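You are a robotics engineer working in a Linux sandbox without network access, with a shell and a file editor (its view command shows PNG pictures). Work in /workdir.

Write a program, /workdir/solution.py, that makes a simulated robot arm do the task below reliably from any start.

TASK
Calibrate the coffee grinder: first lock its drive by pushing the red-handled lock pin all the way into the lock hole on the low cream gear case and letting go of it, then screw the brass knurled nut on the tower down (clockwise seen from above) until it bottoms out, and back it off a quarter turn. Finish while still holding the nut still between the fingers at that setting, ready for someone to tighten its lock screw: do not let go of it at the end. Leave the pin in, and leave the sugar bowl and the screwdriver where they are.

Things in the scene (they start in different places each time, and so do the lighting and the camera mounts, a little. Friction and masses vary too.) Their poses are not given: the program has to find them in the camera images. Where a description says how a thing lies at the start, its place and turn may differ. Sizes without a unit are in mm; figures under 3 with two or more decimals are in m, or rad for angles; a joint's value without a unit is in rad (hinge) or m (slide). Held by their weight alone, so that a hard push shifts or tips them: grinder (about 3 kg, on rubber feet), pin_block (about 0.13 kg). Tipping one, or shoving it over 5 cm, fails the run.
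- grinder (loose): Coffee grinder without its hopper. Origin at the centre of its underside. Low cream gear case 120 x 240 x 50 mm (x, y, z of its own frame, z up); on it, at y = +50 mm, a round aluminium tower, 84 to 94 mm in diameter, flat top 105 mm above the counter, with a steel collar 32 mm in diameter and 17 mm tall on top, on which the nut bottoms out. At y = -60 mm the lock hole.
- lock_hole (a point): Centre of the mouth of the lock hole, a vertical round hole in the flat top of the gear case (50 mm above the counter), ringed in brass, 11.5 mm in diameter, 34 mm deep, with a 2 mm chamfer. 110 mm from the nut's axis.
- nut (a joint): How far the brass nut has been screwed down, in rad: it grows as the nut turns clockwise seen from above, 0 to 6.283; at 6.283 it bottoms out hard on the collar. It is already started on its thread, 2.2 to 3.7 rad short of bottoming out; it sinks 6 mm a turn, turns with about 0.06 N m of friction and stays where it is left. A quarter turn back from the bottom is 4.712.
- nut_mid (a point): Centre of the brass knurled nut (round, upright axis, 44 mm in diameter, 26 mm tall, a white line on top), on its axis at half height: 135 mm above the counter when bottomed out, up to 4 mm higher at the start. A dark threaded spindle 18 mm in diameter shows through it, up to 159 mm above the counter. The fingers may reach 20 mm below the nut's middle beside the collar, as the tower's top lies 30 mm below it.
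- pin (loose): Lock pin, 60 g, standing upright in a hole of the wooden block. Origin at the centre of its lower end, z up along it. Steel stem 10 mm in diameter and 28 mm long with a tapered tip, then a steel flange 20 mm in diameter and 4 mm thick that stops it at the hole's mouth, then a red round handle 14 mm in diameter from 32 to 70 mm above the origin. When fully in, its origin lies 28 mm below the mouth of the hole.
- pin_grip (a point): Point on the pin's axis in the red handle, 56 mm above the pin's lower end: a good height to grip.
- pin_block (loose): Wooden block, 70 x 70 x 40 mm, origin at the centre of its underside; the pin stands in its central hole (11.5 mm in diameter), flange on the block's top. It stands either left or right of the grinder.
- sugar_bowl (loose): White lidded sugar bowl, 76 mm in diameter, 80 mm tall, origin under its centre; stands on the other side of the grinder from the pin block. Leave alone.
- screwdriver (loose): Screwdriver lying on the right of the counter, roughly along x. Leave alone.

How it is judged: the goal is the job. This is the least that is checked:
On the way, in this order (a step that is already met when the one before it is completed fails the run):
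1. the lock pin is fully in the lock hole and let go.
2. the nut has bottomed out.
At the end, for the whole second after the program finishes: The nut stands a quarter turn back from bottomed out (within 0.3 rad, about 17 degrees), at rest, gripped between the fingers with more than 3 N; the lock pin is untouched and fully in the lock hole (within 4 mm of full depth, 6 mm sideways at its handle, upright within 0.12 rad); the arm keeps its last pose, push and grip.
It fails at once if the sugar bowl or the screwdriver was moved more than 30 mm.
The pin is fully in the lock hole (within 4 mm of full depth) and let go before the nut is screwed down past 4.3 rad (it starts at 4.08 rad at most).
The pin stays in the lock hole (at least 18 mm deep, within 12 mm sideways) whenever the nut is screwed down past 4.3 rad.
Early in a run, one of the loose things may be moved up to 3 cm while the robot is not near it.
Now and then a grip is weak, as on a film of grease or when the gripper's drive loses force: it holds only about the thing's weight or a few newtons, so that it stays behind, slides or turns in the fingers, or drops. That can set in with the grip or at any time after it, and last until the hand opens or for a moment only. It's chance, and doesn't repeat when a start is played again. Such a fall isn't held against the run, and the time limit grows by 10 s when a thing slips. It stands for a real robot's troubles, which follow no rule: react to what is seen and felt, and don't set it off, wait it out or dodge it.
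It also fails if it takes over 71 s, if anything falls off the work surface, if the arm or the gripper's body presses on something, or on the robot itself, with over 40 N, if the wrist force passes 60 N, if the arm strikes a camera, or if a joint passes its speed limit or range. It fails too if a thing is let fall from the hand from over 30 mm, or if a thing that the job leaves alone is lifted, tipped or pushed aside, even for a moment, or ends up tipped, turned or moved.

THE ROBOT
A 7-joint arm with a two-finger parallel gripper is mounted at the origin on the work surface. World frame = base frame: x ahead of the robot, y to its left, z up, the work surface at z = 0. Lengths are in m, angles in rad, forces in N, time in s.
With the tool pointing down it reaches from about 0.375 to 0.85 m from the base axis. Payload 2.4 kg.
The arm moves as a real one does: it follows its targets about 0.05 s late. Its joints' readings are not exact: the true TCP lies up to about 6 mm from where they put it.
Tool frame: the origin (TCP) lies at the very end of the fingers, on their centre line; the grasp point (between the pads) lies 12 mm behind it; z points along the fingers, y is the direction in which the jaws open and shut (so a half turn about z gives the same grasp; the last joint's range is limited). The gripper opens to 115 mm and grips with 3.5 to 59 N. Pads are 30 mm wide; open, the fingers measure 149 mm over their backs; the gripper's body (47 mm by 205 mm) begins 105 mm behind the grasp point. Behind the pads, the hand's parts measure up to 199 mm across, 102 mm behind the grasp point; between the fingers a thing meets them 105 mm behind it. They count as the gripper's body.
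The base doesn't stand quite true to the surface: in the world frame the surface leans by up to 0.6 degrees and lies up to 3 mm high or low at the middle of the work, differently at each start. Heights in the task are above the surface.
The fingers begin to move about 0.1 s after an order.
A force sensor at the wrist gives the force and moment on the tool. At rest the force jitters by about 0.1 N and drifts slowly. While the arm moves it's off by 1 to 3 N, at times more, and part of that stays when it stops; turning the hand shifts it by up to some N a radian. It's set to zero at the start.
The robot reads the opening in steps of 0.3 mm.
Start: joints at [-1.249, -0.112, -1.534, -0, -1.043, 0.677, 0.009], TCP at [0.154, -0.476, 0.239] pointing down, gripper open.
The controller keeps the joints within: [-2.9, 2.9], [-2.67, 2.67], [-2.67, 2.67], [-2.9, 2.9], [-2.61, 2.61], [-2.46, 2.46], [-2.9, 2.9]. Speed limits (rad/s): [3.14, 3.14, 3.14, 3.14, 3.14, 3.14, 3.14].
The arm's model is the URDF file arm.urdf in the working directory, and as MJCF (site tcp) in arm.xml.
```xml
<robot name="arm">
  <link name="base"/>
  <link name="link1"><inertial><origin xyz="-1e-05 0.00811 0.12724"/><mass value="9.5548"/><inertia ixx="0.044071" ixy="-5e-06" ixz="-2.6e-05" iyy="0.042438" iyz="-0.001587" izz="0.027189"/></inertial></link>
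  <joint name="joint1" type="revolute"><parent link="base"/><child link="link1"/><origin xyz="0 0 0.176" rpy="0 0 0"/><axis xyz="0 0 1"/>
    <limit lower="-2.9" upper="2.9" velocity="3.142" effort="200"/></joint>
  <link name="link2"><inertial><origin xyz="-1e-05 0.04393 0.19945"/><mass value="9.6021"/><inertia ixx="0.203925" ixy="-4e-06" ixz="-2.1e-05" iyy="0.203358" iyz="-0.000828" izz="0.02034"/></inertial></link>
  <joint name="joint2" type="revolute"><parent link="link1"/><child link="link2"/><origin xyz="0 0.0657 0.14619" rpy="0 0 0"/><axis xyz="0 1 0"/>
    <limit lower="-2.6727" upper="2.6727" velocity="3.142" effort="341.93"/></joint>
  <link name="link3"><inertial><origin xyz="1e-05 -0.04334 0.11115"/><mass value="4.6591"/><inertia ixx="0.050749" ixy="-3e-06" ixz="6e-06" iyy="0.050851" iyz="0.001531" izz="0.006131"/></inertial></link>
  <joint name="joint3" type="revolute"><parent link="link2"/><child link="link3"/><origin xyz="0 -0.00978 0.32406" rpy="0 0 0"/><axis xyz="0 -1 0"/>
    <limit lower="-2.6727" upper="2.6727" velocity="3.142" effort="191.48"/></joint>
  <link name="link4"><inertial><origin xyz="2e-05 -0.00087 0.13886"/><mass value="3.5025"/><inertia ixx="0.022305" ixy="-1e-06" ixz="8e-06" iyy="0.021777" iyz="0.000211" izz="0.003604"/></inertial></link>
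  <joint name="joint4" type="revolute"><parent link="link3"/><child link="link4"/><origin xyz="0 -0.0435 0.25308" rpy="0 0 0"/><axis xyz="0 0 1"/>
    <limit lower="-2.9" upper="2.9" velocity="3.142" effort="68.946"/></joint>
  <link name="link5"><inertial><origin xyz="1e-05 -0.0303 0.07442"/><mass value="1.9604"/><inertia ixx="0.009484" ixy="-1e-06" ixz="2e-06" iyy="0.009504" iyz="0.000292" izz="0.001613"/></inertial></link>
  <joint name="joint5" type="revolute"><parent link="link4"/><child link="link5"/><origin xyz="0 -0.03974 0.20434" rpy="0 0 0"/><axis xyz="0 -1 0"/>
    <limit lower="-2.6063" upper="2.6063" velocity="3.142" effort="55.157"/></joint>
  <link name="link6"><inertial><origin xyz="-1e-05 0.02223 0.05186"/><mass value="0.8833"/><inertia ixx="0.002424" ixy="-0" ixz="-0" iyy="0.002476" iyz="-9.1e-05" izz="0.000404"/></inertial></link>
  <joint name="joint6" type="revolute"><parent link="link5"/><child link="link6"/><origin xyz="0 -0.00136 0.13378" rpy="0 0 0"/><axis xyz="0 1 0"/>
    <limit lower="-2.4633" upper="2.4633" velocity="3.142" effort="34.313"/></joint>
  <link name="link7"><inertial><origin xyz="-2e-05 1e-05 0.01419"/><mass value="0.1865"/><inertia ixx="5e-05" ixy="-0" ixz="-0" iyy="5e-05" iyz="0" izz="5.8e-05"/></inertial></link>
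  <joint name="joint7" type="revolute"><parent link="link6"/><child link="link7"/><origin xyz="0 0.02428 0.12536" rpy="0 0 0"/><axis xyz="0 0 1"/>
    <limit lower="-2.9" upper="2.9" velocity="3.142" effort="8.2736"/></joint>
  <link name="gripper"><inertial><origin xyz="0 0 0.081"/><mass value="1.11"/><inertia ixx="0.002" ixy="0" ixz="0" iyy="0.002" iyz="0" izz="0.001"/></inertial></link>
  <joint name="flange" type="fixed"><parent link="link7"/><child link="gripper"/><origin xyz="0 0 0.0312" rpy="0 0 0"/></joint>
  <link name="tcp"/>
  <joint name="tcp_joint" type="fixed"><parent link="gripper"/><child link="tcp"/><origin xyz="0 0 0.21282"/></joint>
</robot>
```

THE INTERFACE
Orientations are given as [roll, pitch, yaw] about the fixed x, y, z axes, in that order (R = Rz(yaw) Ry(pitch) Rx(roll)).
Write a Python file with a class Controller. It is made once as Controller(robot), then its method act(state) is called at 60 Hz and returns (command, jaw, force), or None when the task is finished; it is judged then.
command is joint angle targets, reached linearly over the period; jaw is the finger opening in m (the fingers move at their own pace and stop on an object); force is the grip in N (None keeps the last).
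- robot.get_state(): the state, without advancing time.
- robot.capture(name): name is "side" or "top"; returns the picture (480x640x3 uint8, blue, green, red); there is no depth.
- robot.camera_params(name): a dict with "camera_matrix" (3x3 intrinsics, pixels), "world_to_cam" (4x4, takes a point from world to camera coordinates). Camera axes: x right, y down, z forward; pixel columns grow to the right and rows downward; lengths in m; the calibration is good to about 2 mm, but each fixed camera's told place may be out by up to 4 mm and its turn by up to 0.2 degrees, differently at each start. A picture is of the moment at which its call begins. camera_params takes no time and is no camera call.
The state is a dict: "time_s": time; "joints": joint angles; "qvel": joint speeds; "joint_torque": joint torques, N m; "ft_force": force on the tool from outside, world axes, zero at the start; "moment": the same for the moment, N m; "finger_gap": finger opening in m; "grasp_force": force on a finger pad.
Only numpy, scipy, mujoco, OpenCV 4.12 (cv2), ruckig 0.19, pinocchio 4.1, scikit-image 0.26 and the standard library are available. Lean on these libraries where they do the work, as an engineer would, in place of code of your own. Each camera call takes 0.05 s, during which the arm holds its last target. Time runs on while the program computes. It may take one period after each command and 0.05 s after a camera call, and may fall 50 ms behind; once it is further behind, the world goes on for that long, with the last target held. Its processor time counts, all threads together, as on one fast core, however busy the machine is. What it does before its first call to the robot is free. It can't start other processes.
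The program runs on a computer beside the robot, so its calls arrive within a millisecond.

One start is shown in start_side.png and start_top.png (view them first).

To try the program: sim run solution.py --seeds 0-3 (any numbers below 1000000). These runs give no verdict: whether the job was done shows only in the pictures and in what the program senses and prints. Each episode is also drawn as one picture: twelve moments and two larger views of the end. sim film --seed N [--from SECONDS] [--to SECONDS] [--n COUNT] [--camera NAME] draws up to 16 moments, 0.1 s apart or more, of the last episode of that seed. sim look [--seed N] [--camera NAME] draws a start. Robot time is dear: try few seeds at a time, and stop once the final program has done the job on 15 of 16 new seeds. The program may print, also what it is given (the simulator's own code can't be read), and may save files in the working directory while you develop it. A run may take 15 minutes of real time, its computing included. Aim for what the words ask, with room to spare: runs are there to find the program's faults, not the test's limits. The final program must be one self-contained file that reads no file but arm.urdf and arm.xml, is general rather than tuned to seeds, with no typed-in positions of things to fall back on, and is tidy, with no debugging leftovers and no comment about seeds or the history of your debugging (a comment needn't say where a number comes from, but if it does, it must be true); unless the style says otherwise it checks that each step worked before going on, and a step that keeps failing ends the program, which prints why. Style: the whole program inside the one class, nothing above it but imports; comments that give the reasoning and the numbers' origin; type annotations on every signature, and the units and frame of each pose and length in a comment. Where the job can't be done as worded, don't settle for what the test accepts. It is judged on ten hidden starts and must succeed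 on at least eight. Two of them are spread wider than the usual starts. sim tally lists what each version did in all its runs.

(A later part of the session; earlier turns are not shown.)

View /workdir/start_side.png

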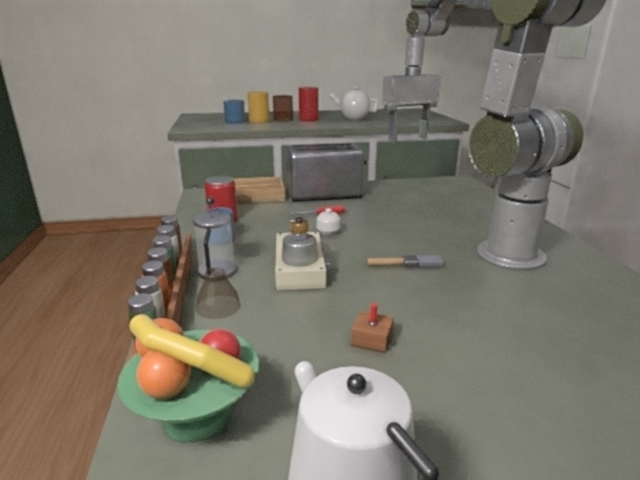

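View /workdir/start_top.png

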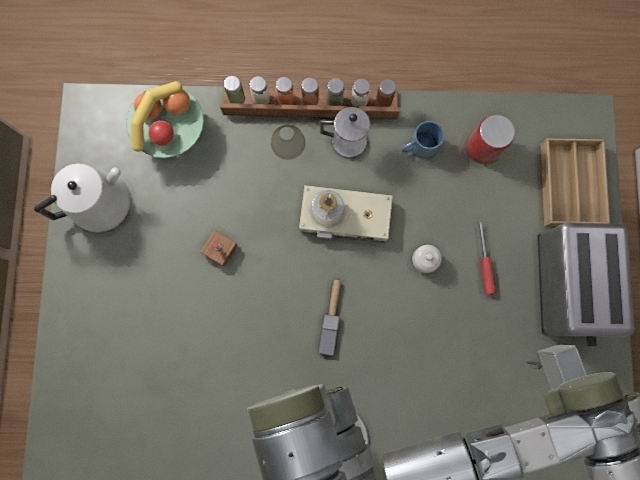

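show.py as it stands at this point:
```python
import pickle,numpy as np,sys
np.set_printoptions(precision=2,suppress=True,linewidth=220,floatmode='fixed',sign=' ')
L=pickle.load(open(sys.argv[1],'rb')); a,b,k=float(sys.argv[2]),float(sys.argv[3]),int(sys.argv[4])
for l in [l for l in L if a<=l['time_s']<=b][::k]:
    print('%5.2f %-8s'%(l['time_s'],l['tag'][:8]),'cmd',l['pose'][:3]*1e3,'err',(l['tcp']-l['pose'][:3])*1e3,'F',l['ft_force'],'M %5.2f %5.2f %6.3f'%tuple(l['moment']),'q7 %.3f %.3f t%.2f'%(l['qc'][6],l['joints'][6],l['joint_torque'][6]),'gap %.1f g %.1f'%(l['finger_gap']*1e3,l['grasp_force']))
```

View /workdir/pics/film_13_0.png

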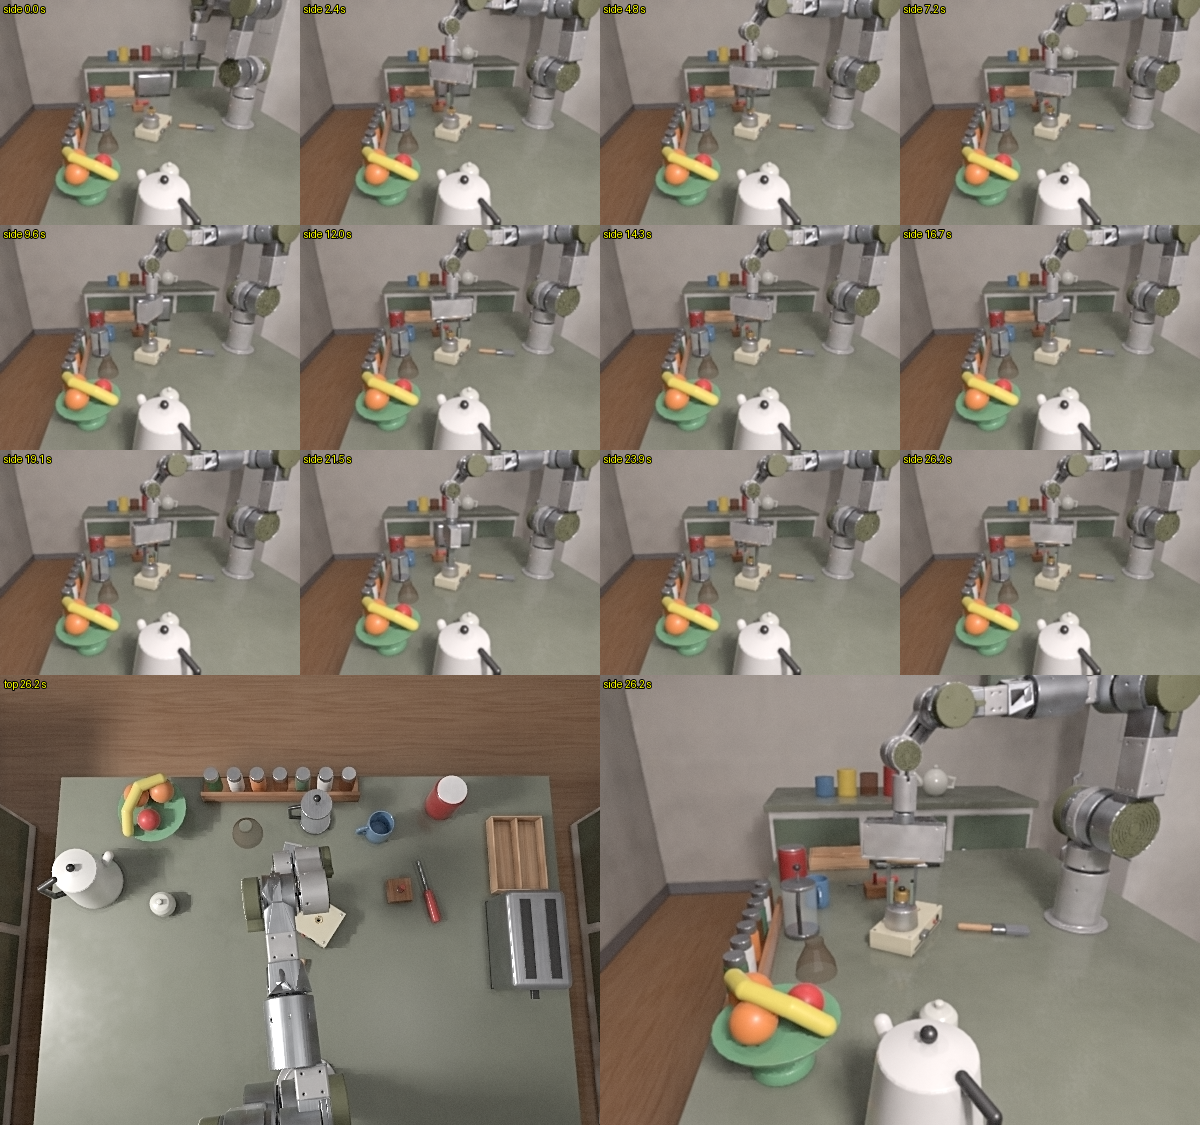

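```bash
cd /workdir; cat > solution.py <<'E'
from collections.abc import Generator
from typing import Any

import cv2
import mujoco
import numpy as np
import ruckig
from scipy import ndimage, optimize
from scipy.spatial.transform import Rotation


class Controller:
    """Locks the grinder with the pin, bottoms the nut and holds it a quarter turn back.

    Camera and arm together may be out by over 10 mm, more than the hole's chamfer
    takes up. So the top camera gives the layout, and feeling for the nut (without
    turning it) gives the shift between the camera's world and the arm's.

    Units are m, rad, N, N m and s throughout. Frames:
      seen   the world frame as the top camera tells it, heights above the counter;
      arm    the world frame as the joint readings tell it: arm = seen + self.shift.
    A hand pose is [x, y, z, yaw, tilt] of the TCP in the arm frame. At yaw = tilt = 0
    the fingers point down and shut along y; tilt is a turn about that jaw axis.
    A box pose is [x, y, yaw] of a box's centre in the seen frame.
    The steps are generators that yield once per control period.
    """

    DT = 1 / 60  # s

    # Sizes from the task text, m. Heights are above the counter.
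    CASE_HALF = np.array([0.060, 0.120])  # grinder frame x, y
    CASE_TOP = 0.050
    NUT_AT = np.array([0.0, 0.050])  # grinder frame x, y
    HOLE_AT = np.array([0.0, -0.060])  # grinder frame x, y
    TOWER_TOP = 0.105
    NUT_MID = 0.135
    NUT_LEAD = 0.006 / (2 * np.pi)  # m per rad
    BLOCK_HALF = np.array([0.035, 0.035])  # block frame x, y
    BLOCK_TOP = 0.040
    PIN_STEM = 0.028  # pin's tip to the underside of its flange
    PIN_LENGTH = 0.070
    PIN_WIDTH = 0.014

    NUT_WIDTH = 0.0435  # m, the opening read on the 44 mm nut (the pads give a little)
    PIN_HOLD = 0.042  # m, pin's tip to TCP: the fingertips stay 10 mm above the flange
    TRAVEL_Z = 0.235  # m, arm frame: a held pin clears the 159 mm spindle by 30 mm
    WRIST_LEVER = 0.22  # m, force sensor to fingertips, from measured moment over force
    FINGER_SPEED = 0.12  # m/s of opening, measured
    GRIP = 40.0  # N

    # The plan view of the counter: seen-frame corner and cell in m, (columns, rows).
    PLAN_CORNER = np.array([0.25, -0.60])
    PLAN_CELL = 0.003
    PLAN_SIZE = (400, 190)

    def __init__(self, robot: Any) -> None:
        self.model = mujoco.MjModel.from_xml_path("arm.xml")
        self.data = mujoco.MjData(self.model)
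        self.robot = robot
        camera = robot.camera_params("top")
        world_to_cam = np.asarray(camera["world_to_cam"])
        self.projection = camera["camera_matrix"] @ world_to_cam[:3]  # seen m -> pixels
        self.eye = np.linalg.inv(world_to_cam)[:3, 3]  # m, seen frame

        self.state = robot.get_state()
        self.joints = np.array(self.state["joints"])  # rad, the command
        self.rest_joints = self.joints.copy()
        self.tcp, axes = self._forward(self.joints)  # m, arm frame, as measured
        self.pose = np.r_[self.tcp, np.arctan2(-axes[0, 1], axes[1, 1]), 0.0]  # commanded
        self.jaw, self.force = self.state["finger_gap"], self.GRIP  # m, N

        self.shift = np.zeros(3)  # m, seen frame to arm frame
        self.grinder = np.zeros(3)  # box pose, set by the first look
        self.steps = self._job()

    def act(self, state: dict[str, Any]) -> tuple[np.ndarray, float, float] | None:
        self.state = state
        self.tcp = self._forward(state["joints"])[0]
        try:
            next(self.steps)
        except StopIteration:
            return None
        except RuntimeError as reason:
            self._say(f"giving up: {reason}")
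            return None
        self.joints = self._inverse(self.pose, self.joints)
        return self.joints, self.jaw, self.force

    def _say(self, text: str) -> None:
        print(f"{self.state['time_s']:5.1f} s  {text}")

    # ------------------------------------------------------------------ the job

    def _job(self) -> Generator:
        self.grinder = self._find_grinder(self._picture())
        yield from self._register()
        yield from self._lock()
        yield from self._set_nut()

    def _register(self) -> Generator:
        """Sets self.shift by feeling for the nut where the camera sees it."""
        yield from self._look_at_grinder(side=-1)
        for _ in range(3):
            before = self._on_grinder(self.NUT_AT)
            felt = yield from self._feel_nut(before)
            # A grinder that was moved between picture and touch would spoil the shift.
            yield from self._look_at_grinder(side=-1)
            if felt is not None and np.linalg.norm(self._on_grinder(self.NUT_AT) - before) < 0.002:
                self.shift = felt - np.r_[before, self.TOWER_TOP]
                self._say(f"nut felt {np.round(self.shift * 1000, 1)} mm from where it is seen")
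                return
            self._say("the nut was not where it had been seen")
        raise RuntimeError("the nut cannot be found by touch")

    def _feel_nut(self, guess: np.ndarray) -> Generator:
        """From the nut's x, y to about 12 mm, returns its axis and the height of the
        tower's top (m, arm frame), or None if the fingers did not meet it as expected."""
        self.jaw = 0.095
        yield from self._travel(guess, 0.0)
        # With heights still 9 mm unsure, this is beside the nut and above the tower.
        yield from self._move(z=self.NUT_MID + 0.035)
        if (yield from self._descend(self.NUT_MID - 0.008, 0.06, 12.0)):
            return None
        # Two light pinches at right angles; a pinch exerts no moment about the axis.
        for yaw in (0.0, np.pi / 2):
            yield from self._move(yaw=yaw)
            yield from self._wait(0.15)
            tare = self.state["moment"].copy()
            yield from self._grip(4.0)
            # The first finger to touch stops both, so spare opening is twice the offset.
            across = self._turn(yaw)[:, 1]
            spare = self.state["finger_gap"] - self.NUT_WIDTH
            centre = self.tcp[:2] + np.sign(self._side_force(tare) @ across) * across * spare / 2
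            step = (centre - self.pose[:2]) @ across
            # Over 14 mm off, the other pinch has the nut on the edge of the 30 mm pads.
            missed = spare < -0.003 or abs(step) > 0.014
            self.jaw = 0.085 if yaw == 0.0 or missed else 0.054
            yield from self._wait(0.2)
            yield from self._move(xy=self.pose[:2] + step * across)
            if missed:
                return None
        yield from self._open(self.jaw)
        if not (yield from self._descend(self.TOWER_TOP - 0.012, 0.025, 6.0)):
            return None
        return np.r_[self.pose[:2], self.tcp[2]]

    def _lock(self) -> Generator:
        """Takes the pin from its block and leaves it fully in the lock hole."""
        for _ in range(3):
            if (yield from self._pick_pin()) and (yield from self._insert_pin()):
                self._say("the pin is fully in and let go")
                return
            yield from self._open(0.05)
            yield from self._look_at_grinder(side=-1)
        raise RuntimeError("the pin cannot be brought into the lock hole")

    def _pick_pin(self) -> Generator:
        """Lifts the pin out of its block; returns whether it is in the hand."""
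        block = self._find_block(self._picture())
        if block is None:
            yield from self._look_at_grinder(side=1)
            block = self._find_block(self._picture())
        if block is None:
            raise RuntimeError("the pin block is not to be seen")
        self.jaw = 0.06
        # Jaws along x keep the wide gripper body away from the counter's two ends.
        yield from self._travel(block[:2] + self.shift[:2], np.pi / 2)
        hold_z = self.BLOCK_TOP - self.PIN_STEM + self.PIN_HOLD + self.shift[2]
        yield from self._move(z=hold_z + 0.04)
        yield from self._settle()
        if (yield from self._descend(hold_z, 0.06, 12.0)):
            return False
        yield from self._settle()
        yield from self._grip(self.GRIP)
        if not self._holds(self.PIN_WIDTH):
            self._say("the fingers missed the pin")
            return False
        yield from self._move(z=hold_z + 0.04, speed=0.08)
        yield from self._move(z=self.TRAVEL_Z)
        return self._holds(self.PIN_WIDTH)

    def _insert_pin(self) -> Generator:
        """Pushes the held pin home and lets go; returns whether it is seated."""
        side = 1 if self.pose[1] > self.grinder[1] else -1
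        yield from self._look_at_grinder(side)
        hole = self._on_grinder(self.HOLE_AT) + self.shift[:2]
        mouth_z = self.CASE_TOP + self.shift[2] + self.PIN_HOLD
        seat_z = mouth_z - self.PIN_STEM
        yield from self._travel(hole, 0.0)
        yield from self._move(z=mouth_z + 0.03)
        yield from self._settle()
        yield from self._descend(seat_z - 0.015, 0.03, 12.0, comply=True)
        self._say(f"seat {(self.tcp - np.r_[hole, seat_z]) * 1000}")
        yield from self._open(0.032)
        return (yield from self._press_pin())

    def _press_pin(self) -> Generator:
        """Presses on the pin's top with shut fingers; returns whether it is at full depth."""
        top_z = self.CASE_TOP - self.PIN_STEM + self.PIN_LENGTH + self.shift[2]
        yield from self._move(z=top_z + 0.02)
        yield from self._open(0.0)
        touched = yield from self._descend(top_z - 0.006, 0.025, 7.0)
        proud = self.tcp[2] - top_z
        self._say(f"proud {proud * 1000}")
        yield from self._move(z=top_z + 0.02)
        return touched and abs(proud) < 0.003

    def _set_nut(self) -> Generator:
        """Bottoms the nut, backs it off a quarter turn and keeps hold of it."""
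        nut = self._on_grinder(self.NUT_AT) + self.shift[:2]
        # Joint 7 is the bearing of the hand less its yaw. Starting it at -2.2 leaves
        # room for the longest way down, 3.7 rad, in one grip.
        wound = np.arctan2(nut[1], nut[0]) + 2.2
        self.jaw = 0.065
        yield from self._travel(nut, wound, self.NUT_MID + 0.055)
        for _ in range(4):
            yield from self._move(xy=nut, yaw=wound)
            yield from self._settle()
            yield from self._move(z=self.NUT_MID - 0.012 + self.shift[2], speed=0.15)
            yield from self._settle()
            tare = self.state["moment"].copy()
            lift = self.state["ft_force"][2]
            yield from self._grip(self.GRIP)
            if not self._holds(self.NUT_WIDTH):
                self._say("no firm grip on the nut")
            elif not (yield from self._bottom_nut(tare)):
                self._say("the fingers slipped before the nut bottomed out")
            elif not (yield from self._back_off(tare, lift)):
                self._say("the fingers slipped while backing off")
            else:
                self._say("holding the nut a quarter turn back")
                return
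            yield from self._open(0.065)
        raise RuntimeError("the nut keeps slipping in the fingers")

    def _bottom_nut(self, tare: np.ndarray) -> Generator:
        start = self.pose[3]
        while start - self.pose[3] < 4.0:
            self._screw(0.9 * self.DT, tare)
            yield
            if self.state["moment"][2] - tare[2] > 0.4:
                self.pose[3] += self.joints[6] - self.state["joints"][6]
                self._say(f"the nut bottomed out after {start - self.pose[3]:.2f} rad")
                return True
        return False

    def _back_off(self, tare: np.ndarray, lift: float) -> Generator:
        def press() -> float:
            load = self.state["ft_force"][2] - lift
            self.pose[2] += 0.0003 * (load - 12.0) * self.DT
            return load
        for _ in range(50):
            press()
            self._comply(tare)
            yield
        for _ in range(100):
            press()
            self._screw(-np.pi / 2 / 100, tare)
            yield
        for _ in range(15):
            press()
            yield
        for _ in range(40):
            self.pose[2] += 0.0003 * (self.state["ft_force"][2] - lift) * self.DT
            yield
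        return self._holds(self.NUT_WIDTH)

    def _screw(self, angle: float, tare: np.ndarray) -> None:
        """Advances the command along the thread by angle (rad, clockwise from above)."""
        self.pose[3] -= angle
        self.pose[2] -= angle * self.NUT_LEAD
        self._comply(tare)

    # ------------------------------------------------------------------- motion

    def _wait(self, seconds: float) -> Generator:
        for _ in range(round(seconds / self.DT)):
            yield

    def _move(self, xy: np.ndarray | None = None, z: float | None = None,
              yaw: float | None = None, speed: float = 0.45) -> Generator:
        """Straight, jerk-limited move of the given parts of the hand pose (speed in m/s)."""
        goal = self.pose.copy()
        for part, value in ((slice(0, 2), xy), (2, z), (3, yaw)):
            if value is not None:
                goal[part] = value
        # Joint 7 makes up for the base's swing too; together they must stay under 3.14 rad/s.
        spin = 1.5 if np.linalg.norm(goal[:2] - self.pose[:2]) > 0.12 else 2.2
        order = ruckig.InputParameter(5)
        order.current_position, order.target_position = list(self.pose), list(goal)
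        order.max_velocity = [speed] * 3 + [spin, 1.0]
        order.max_acceleration = [1.2] * 3 + [8.0, 3.0]
        order.max_jerk = [8.0] * 3 + [60.0, 20.0]
        order.synchronization = ruckig.Synchronization.Phase
        path = ruckig.Trajectory(5)
        ruckig.Ruckig(5).calculate(order, path)
        for time in np.arange(0.0, path.duration, self.DT) + self.DT:
            self.pose = np.array(path.at_time(min(time, path.duration))[0])
            yield

    def _travel(self, xy: np.ndarray, yaw: float, z: float = TRAVEL_Z) -> Generator:
        """Rises to z, then crosses to xy (m, arm frame)."""
        yield from self._move(z=max(z, self.pose[2]))
        yield from self._move(xy=xy, z=z, yaw=yaw)

    def _settle(self) -> Generator:
        """Waits, 0.6 s at most, until the hand has stayed within 1 mm of its command."""
        calm = 0
        for _ in range(36):
            calm = calm + 1 if np.linalg.norm(self.tcp - self.pose[:3]) < 0.001 else 0
            if calm >= 5:
                return
            yield

    def _descend(self, floor: float, speed: float, limit: float, comply: bool = False) -> Generator:
        """Lowers the TCP towards floor (m, arm frame) at speed (m/s); returns whether
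        something pushed back with limit (N) first."""
        tare, forces = self.state["moment"].copy(), []
        for _ in range(6):
            forces.append(self.state["ft_force"][2])
            yield
        lift, tare = np.mean(forces), self.state["moment"].copy()
        while self.pose[2] > floor:
            self.pose[2] = max(floor, self.pose[2] - speed * self.DT)
            if comply:
                self._comply(tare)
            yield
            forces.append(self.state["ft_force"][2])
            if min(forces[-2:]) - lift > limit:
                self.pose[2] = self.tcp[2]
                return True
        return False

    def _side_force(self, tare: np.ndarray) -> np.ndarray:
        """Level force on the fingertips (N, arm frame x, y) since the moment was tare.
        The moment over the long lever is several times steadier than the force reading."""
        moment = self.state["moment"] - tare
        return np.array([-moment[1], moment[0]]) / self.WRIST_LEVER

    def _comply(self, tare: np.ndarray) -> None:
        """Gives way to a level force over 0.5 N. Against the arm's measured 2 N/mm,
        2 mm/s per N lets such a force die away in about a quarter of a second."""
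        force = self._side_force(tare)
        excess = np.clip(force - np.clip(force, -0.5, 0.5), -8.0, 8.0)
        self.pose[:2] += 0.002 * excess * self.DT

    def _open(self, gap: float) -> Generator:
        """Sets the free fingers to gap (m) and waits for them."""
        self.jaw = gap
        for _ in range(75):
            if abs(self.state["finger_gap"] - gap) < 0.002:
                return
            yield

    def _grip(self, force: float) -> Generator:
        """Shuts the fingers with force (N) and waits until they have stood for 0.15 s."""
        self.jaw, self.force = 0.0, force
        yield from self._wait(0.15)
        gaps: list[float] = []
        while len(gaps) < 90 and (len(gaps) < 10 or np.ptp(gaps[-10:]) > 0.0005):
            gaps.append(self.state["finger_gap"])
            yield

    def _holds(self, width: float) -> bool:
        """Whether the fingers stand on something of this width (m)."""
        return abs(self.state["finger_gap"] - width) < 0.003

    # --------------------------------------------------------------- kinematics

    @staticmethod
    def _turn(yaw: float) -> np.ndarray:
        return np.array([[np.cos(yaw), -np.sin(yaw)], [np.sin(yaw), np.cos(yaw)]])

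    def _forward(self, joints: np.ndarray) -> tuple[np.ndarray, np.ndarray]:
        """The TCP's place (m) and axes in the arm frame."""
        self.data.qpos[:] = joints
        mujoco.mj_kinematics(self.model, self.data)
        site = self.data.site("tcp")
        return site.xpos.copy(), site.xmat.reshape(3, 3).copy()

    def _inverse(self, pose: np.ndarray, joints: np.ndarray) -> np.ndarray:
        """Joint angles for a hand pose, by Newton steps from nearby ones. The spare
        freedom keeps joint 6 as it started, so the readings' error changes only slowly."""
        goal = Rotation.from_euler("ZY", [pose[3], np.pi + pose[4]]).as_matrix()
        jacobian = np.zeros((6, 7))
        for _ in range(2):
            place, axes = self._forward(joints)
            mujoco.mj_comPos(self.model, self.data)
            mujoco.mj_jacSite(self.model, self.data, jacobian[:3], jacobian[3:], 0)
            error = np.r_[pose[:3] - place, Rotation.from_matrix(goal @ axes.T).as_rotvec()]
            posture = np.zeros(7)
            posture[5] = 0.1 * (self.rest_joints[5] - joints[5])
            joints = joints + posture + np.linalg.pinv(jacobian) @ (error - jacobian @ posture)
        return joints

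    # ------------------------------------------------------------------- vision

    def _look_at_grinder(self, side: int) -> Generator:
        """Swings the arm out of the way, to the left (1) or right (-1), and finds the
        grinder anew. At 0.55 rad of bearing the arm hides none of it from above."""
        bearing = np.arctan2(self.grinder[1], self.grinder[0])
        if side * (np.arctan2(self.pose[1], self.pose[0]) - bearing) < 0.55 or self.pose[0] < 0.2:
            spot = self._turn(bearing + side * 0.55) @ [0.5, 0.0]
            yield from self._travel(spot, np.clip(self.pose[3], -0.3, np.pi / 2))
        self.grinder = self._find_grinder(self._picture())

    def _on_grinder(self, point: np.ndarray) -> np.ndarray:
        """Grinder-frame x, y to seen-frame x, y (m)."""
        return self.grinder[:2] + self._turn(self.grinder[2]) @ point

    def _picture(self) -> np.ndarray:
        return self.robot.capture("top").astype(np.float32)

    def _sample(self, channel: np.ndarray, xy: np.ndarray, z: float) -> np.ndarray:
        """A one-channel picture's values at seen-frame points xy[..., 2], height z (m)."""
        rays = xy @ self.projection[:, :2].T + self.projection[:, 2] * z + self.projection[:, 3]
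        rays = rays.reshape(-1, 3)
        rows_columns = [rays[:, 1] / rays[:, 2], rays[:, 0] / rays[:, 2]]
        return ndimage.map_coordinates(channel, rows_columns, order=1).reshape(xy.shape[:-1])

    def _plan_view(self, picture: np.ndarray, z: float) -> np.ndarray:
        """The picture laid flat at height z (m): rows run along x, columns along y."""
        cell, (x, y) = self.PLAN_CELL, self.PLAN_CORNER
        to_world = np.array([[0, cell, x], [cell, 0, y], [0, 0, z], [0, 0, 1]])
        return cv2.warpPerspective(picture, self.projection @ to_world, self.PLAN_SIZE,
                                   flags=cv2.WARP_INVERSE_MAP | cv2.INTER_LINEAR)

    def _match_box(self, mask: np.ndarray, half: np.ndarray,
                   yaws: np.ndarray) -> tuple[float, np.ndarray]:
        """The box pose whose inside a plan-view mask fills best while leaving a 15 mm
        border free, and its score (1 is perfect). half is the half size in m."""
        reach = int((np.hypot(*half) + 0.015) / self.PLAN_CELL)
        grid = np.mgrid[-reach:reach + 1, -reach:reach + 1].transpose(1, 2, 0) * self.PLAN_CELL
        matches = []
        for yaw in yaws:
            outside = (np.abs(grid @ self._turn(yaw)) - half).max(axis=-1)
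            body, border = outside < 0, (outside > 0.003) & (outside < 0.015)
            kernel = (body / body.sum() - border / border.sum()).astype(np.float32)
            _, score, _, cell = cv2.minMaxLoc(cv2.filter2D(mask.astype(np.float32), -1, kernel))
            matches.append((score, np.r_[self.PLAN_CORNER + self.PLAN_CELL * np.flip(cell), yaw]))
        return max(matches, key=lambda match: match[0])

    def _fit_box(self, channel: np.ndarray, pose: np.ndarray, half: np.ndarray, top: float,
                 use_foot: bool) -> np.ndarray:
        """Refines a box pose on the outline at which channel drops from box to counter.
        Where a side wall faces the camera the outline is its foot, used only on request."""
        for reach in (0.010, 0.004):
            axes, points, normals = self._turn(pose[2]), [], []
            for normal in np.array([[1, 0], [-1, 0], [0, 1], [0, -1]]):
                facing = (self.eye[:2] - pose[:2]) @ axes @ normal > abs(normal @ half)
                if facing and not use_foot:
                    continue
                along = normal[::-1]
                span = abs(along @ half) - 0.007
                stations = normal * half + np.arange(-span, span, 0.003)[:, None] * along
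                probes = stations[:, None] + np.arange(-reach, reach, 0.00025)[:, None] * normal
                probes = probes @ axes.T + pose[:2]
                profiles = self._sample(channel, probes, 0.0 if facing else top)
                slope = ndimage.gaussian_filter1d(profiles, 4, order=1, mode="nearest")
                points.extend(probes[np.arange(len(probes)), slope.argmin(axis=1)])
                normals.extend([normal] * len(probes))
            pose = optimize.least_squares(self._outline_error, pose, loss="soft_l1", f_scale=0.0005,
                                          args=(np.array(points), np.array(normals), half)).x
        return pose

    def _outline_error(self, pose: np.ndarray, points: np.ndarray, normals: np.ndarray,
                       half: np.ndarray) -> np.ndarray:
        """How far (m) each seen-frame point lies outside its edge of the box."""
        local = (points - pose[:2]) @ self._turn(pose[2])
        return (local * normals).sum(axis=1) - np.abs(normals) @ half

    def _find_grinder(self, picture: np.ndarray) -> np.ndarray:
        """The grinder's box pose."""
        plan = self._plan_view(picture, self.CASE_TOP)
        blue, green, red = cv2.split(plan)
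        counter = np.median(plan[::3, ::3], axis=(0, 1))
        # Cream is yellower and brighter than the counter, but not as red as wood.
        cream = ((red - blue > counter[2] - counter[0] + 8) & (green > 1.15 * counter[1])
                 & (red - green < 0.4 * (red - blue)))
        score, pose = self._match_box(cream, self.CASE_HALF, np.radians(np.arange(-90, 90, 5)))
        if score < 0.35:  # a clear view scores about 0.65, as the tower hides part of the case
            raise RuntimeError("the grinder is not to be seen")
        # Knobs and shading blur the walls that face the camera; the top's far edges are sharp.
        grey = cv2.cvtColor(picture, cv2.COLOR_BGR2GRAY)
        pose = self._fit_box(grey, pose, self.CASE_HALF, self.CASE_TOP, use_foot=False)
        # The outline fits either way round: the tower's end is where the brass is.
        ring = np.array([self._turn(angle) @ [0.015, 0.0] for angle in np.arange(12) * np.pi / 6])
        ends = pose[:2] + np.outer([1, -1], self._turn(pose[2]) @ self.NUT_AT)
        brass = self._sample(1 - picture[..., 0] / (picture[..., 2] + 1), ends[:, None] + ring,
                             self.NUT_MID + 0.015).mean(axis=1)
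        return pose + [0.0, 0.0, np.pi * brass.argmax()]

    def _find_block(self, picture: np.ndarray) -> np.ndarray | None:
        """The pin block's box pose, or None if it is hidden."""
        blue, green, red = cv2.split(self._plan_view(picture, self.BLOCK_TOP))
        # Wood is orange-brown: yellower than the red things and paler than an orange.
        wood = ((red - green > 0.12 * red) & (green - blue > 0.12 * (red - blue))
                & (red - blue > 0.25 * red) & (red - blue < 0.7 * red))
        score, pose = self._match_box(wood, self.BLOCK_HALF, np.radians(np.arange(0, 90, 10)))
        if score < 0.7:  # a clear view scores over 0.8
            return None
        # Redness over brightness ignores shadows, and takes in the walls as well as the top.
        redness = (picture[..., 2] - picture[..., 1]) / (picture.mean(axis=2) + 10)
        return self._fit_box(redness, pose, self.BLOCK_HALF, self.BLOCK_TOP, use_foot=True)
E
cat > devtail.py <<'E'

import pickle, hashlib, os
_Base = Controller
class Controller(_Base):
    def __init__(s, robot):
        s.log=[]; s.pics=[]; s.res={}
        super().__init__(robot)
        s.name=hashlib.md5(s.eye.tobytes()).hexdigest()[:5]; print('id',s.name)
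    def _picture(s):
        p=super()._picture(); s.pics.append((s.state['time_s'],p.astype(np.uint8))); return p
    def _find_grinder(s,p):
        g=super()._find_grinder(p)
        if s.grinder.any() and np.linalg.norm(g[:2]-s.grinder[:2])>.0012: s._say(f'DEV grinder moved {((g-s.grinder)*1e3).round(1)}')
        return g
    def line(s,p):
        nut=s._on_grinder(s.NUT_AT); a=np.radians(np.arange(360)); r=np.array([.013,.015,.017])
        v=s._sample(p[...,0],nut+r[:,None,None]*np.c_[np.cos(a),np.sin(a)][None],.15).mean(0)
        v=ndimage.gaussian_filter1d(v,4,mode='wrap')-ndimage.gaussian_filter1d(v,20,mode='wrap')
        return (s.grinder[2]+np.pi-a[v.argmax()])%(2*np.pi)
    def _job(s):
        yield from super()._job()
        if os.path.exists('/workdir/NOCHECK'): return
        yield from s._wait(1.0); s._say(f"DEV end grip {s.state['grasp_force']:.1f}")
        yield from s._open(.07); yield from s._look_at_grinder(1); yield from s._wait(.2)
        p=np.mean([s._picture() for _ in range(3)],0)
        s._say(f'DEV nut line now {s.line(p):.2f} (want 4.71)')
    def act(s,st):
        r=super().act(st)
        g=s.steps; tag=[]
        while g is not None and getattr(g,'gi_frame',None) is not None: tag.append(g.gi_code.co_name.strip('_')); g=g.gi_yieldfrom
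        s.log.append(dict(st,tag='/'.join(t[:6] for t in tag[-2:]),tcp=s.tcp,pose=s.pose.copy(),qc=s.joints.copy(),jaw=s.jaw))
        if r is None or len(s.log)%600==0:
            pickle.dump(s.log,open(f'/workdir/data/L{s.name}.pkl','wb'))
        if r is None: pickle.dump((s.pics,s.projection,s.eye),open(f'/workdir/data/P{s.name}.pkl','wb'))
        return r
E
sed -i "s/%-8s'%(l\['time_s'\],l\['tag'\]\[:8\])/%-13s'%(l['time_s'],l['tag'])/" show.py
cat solution.py devtail.py > dev.py; sim run dev.py --seeds 0-1
```

```text
seed 0: ran (47.46 s, 0.21 s of it while the program computed)
  peaks (forces smoothed over 0.04 s; joint_speed as a share of its limit): {'wrist_N': 18.16, 'joint_speed': 0.89}
  printed:
    id ff10d
      8.7 s  DEV grinder moved [  2.7 -17.1   0.3]
      8.7 s  the nut was not where it had been seen
     18.8 s  nut felt [-9.7 -3.5  0.4] mm from where it is seen
     34.0 s  seat [ 1.61604133 -0.31385108 29.1012974 ]
     36.4 s  proud 20.44590457472917
     43.6 s  the fingers missed the pin
     46.0 s  giving up: the pin cannot be brought into the lock hole
seed 1: ran (51.02 s, 0.12 s of it while the program computed)
  peaks (forces smoothed over 0.04 s; joint_speed as a share of its limit): {'wrist_N': 13.39, 'joint_speed': 0.7}
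  printed:
    id dfbee
      8.8 s  DEV grinder moved [ 22.9 -10.1   0.1]
      8.8 s  the nut was not where it had been seen
     19.6 s  nut felt [ -0.4 -10.3  -3. ] mm from where it is seen
     32.2 s  seat [ 2.42896844  0.06006671 -0.95933789]
     34.5 s  proud -1.7604135088259698
     35.0 s  the pin is fully in and let go
     42.6 s  the nut bottomed out after 3.06 rad
     46.0 s  holding the nut a quarter turn back
     47.0 s  DEV end grip 40.0
     49.6 s  DEV nut line now 4.67 (want 4.71)
seed 0 drawn, picture: /workdir/pics/film_15_0.png
seed 1 drawn, picture: /workdir/pics/film_15_1.png
2 run
```

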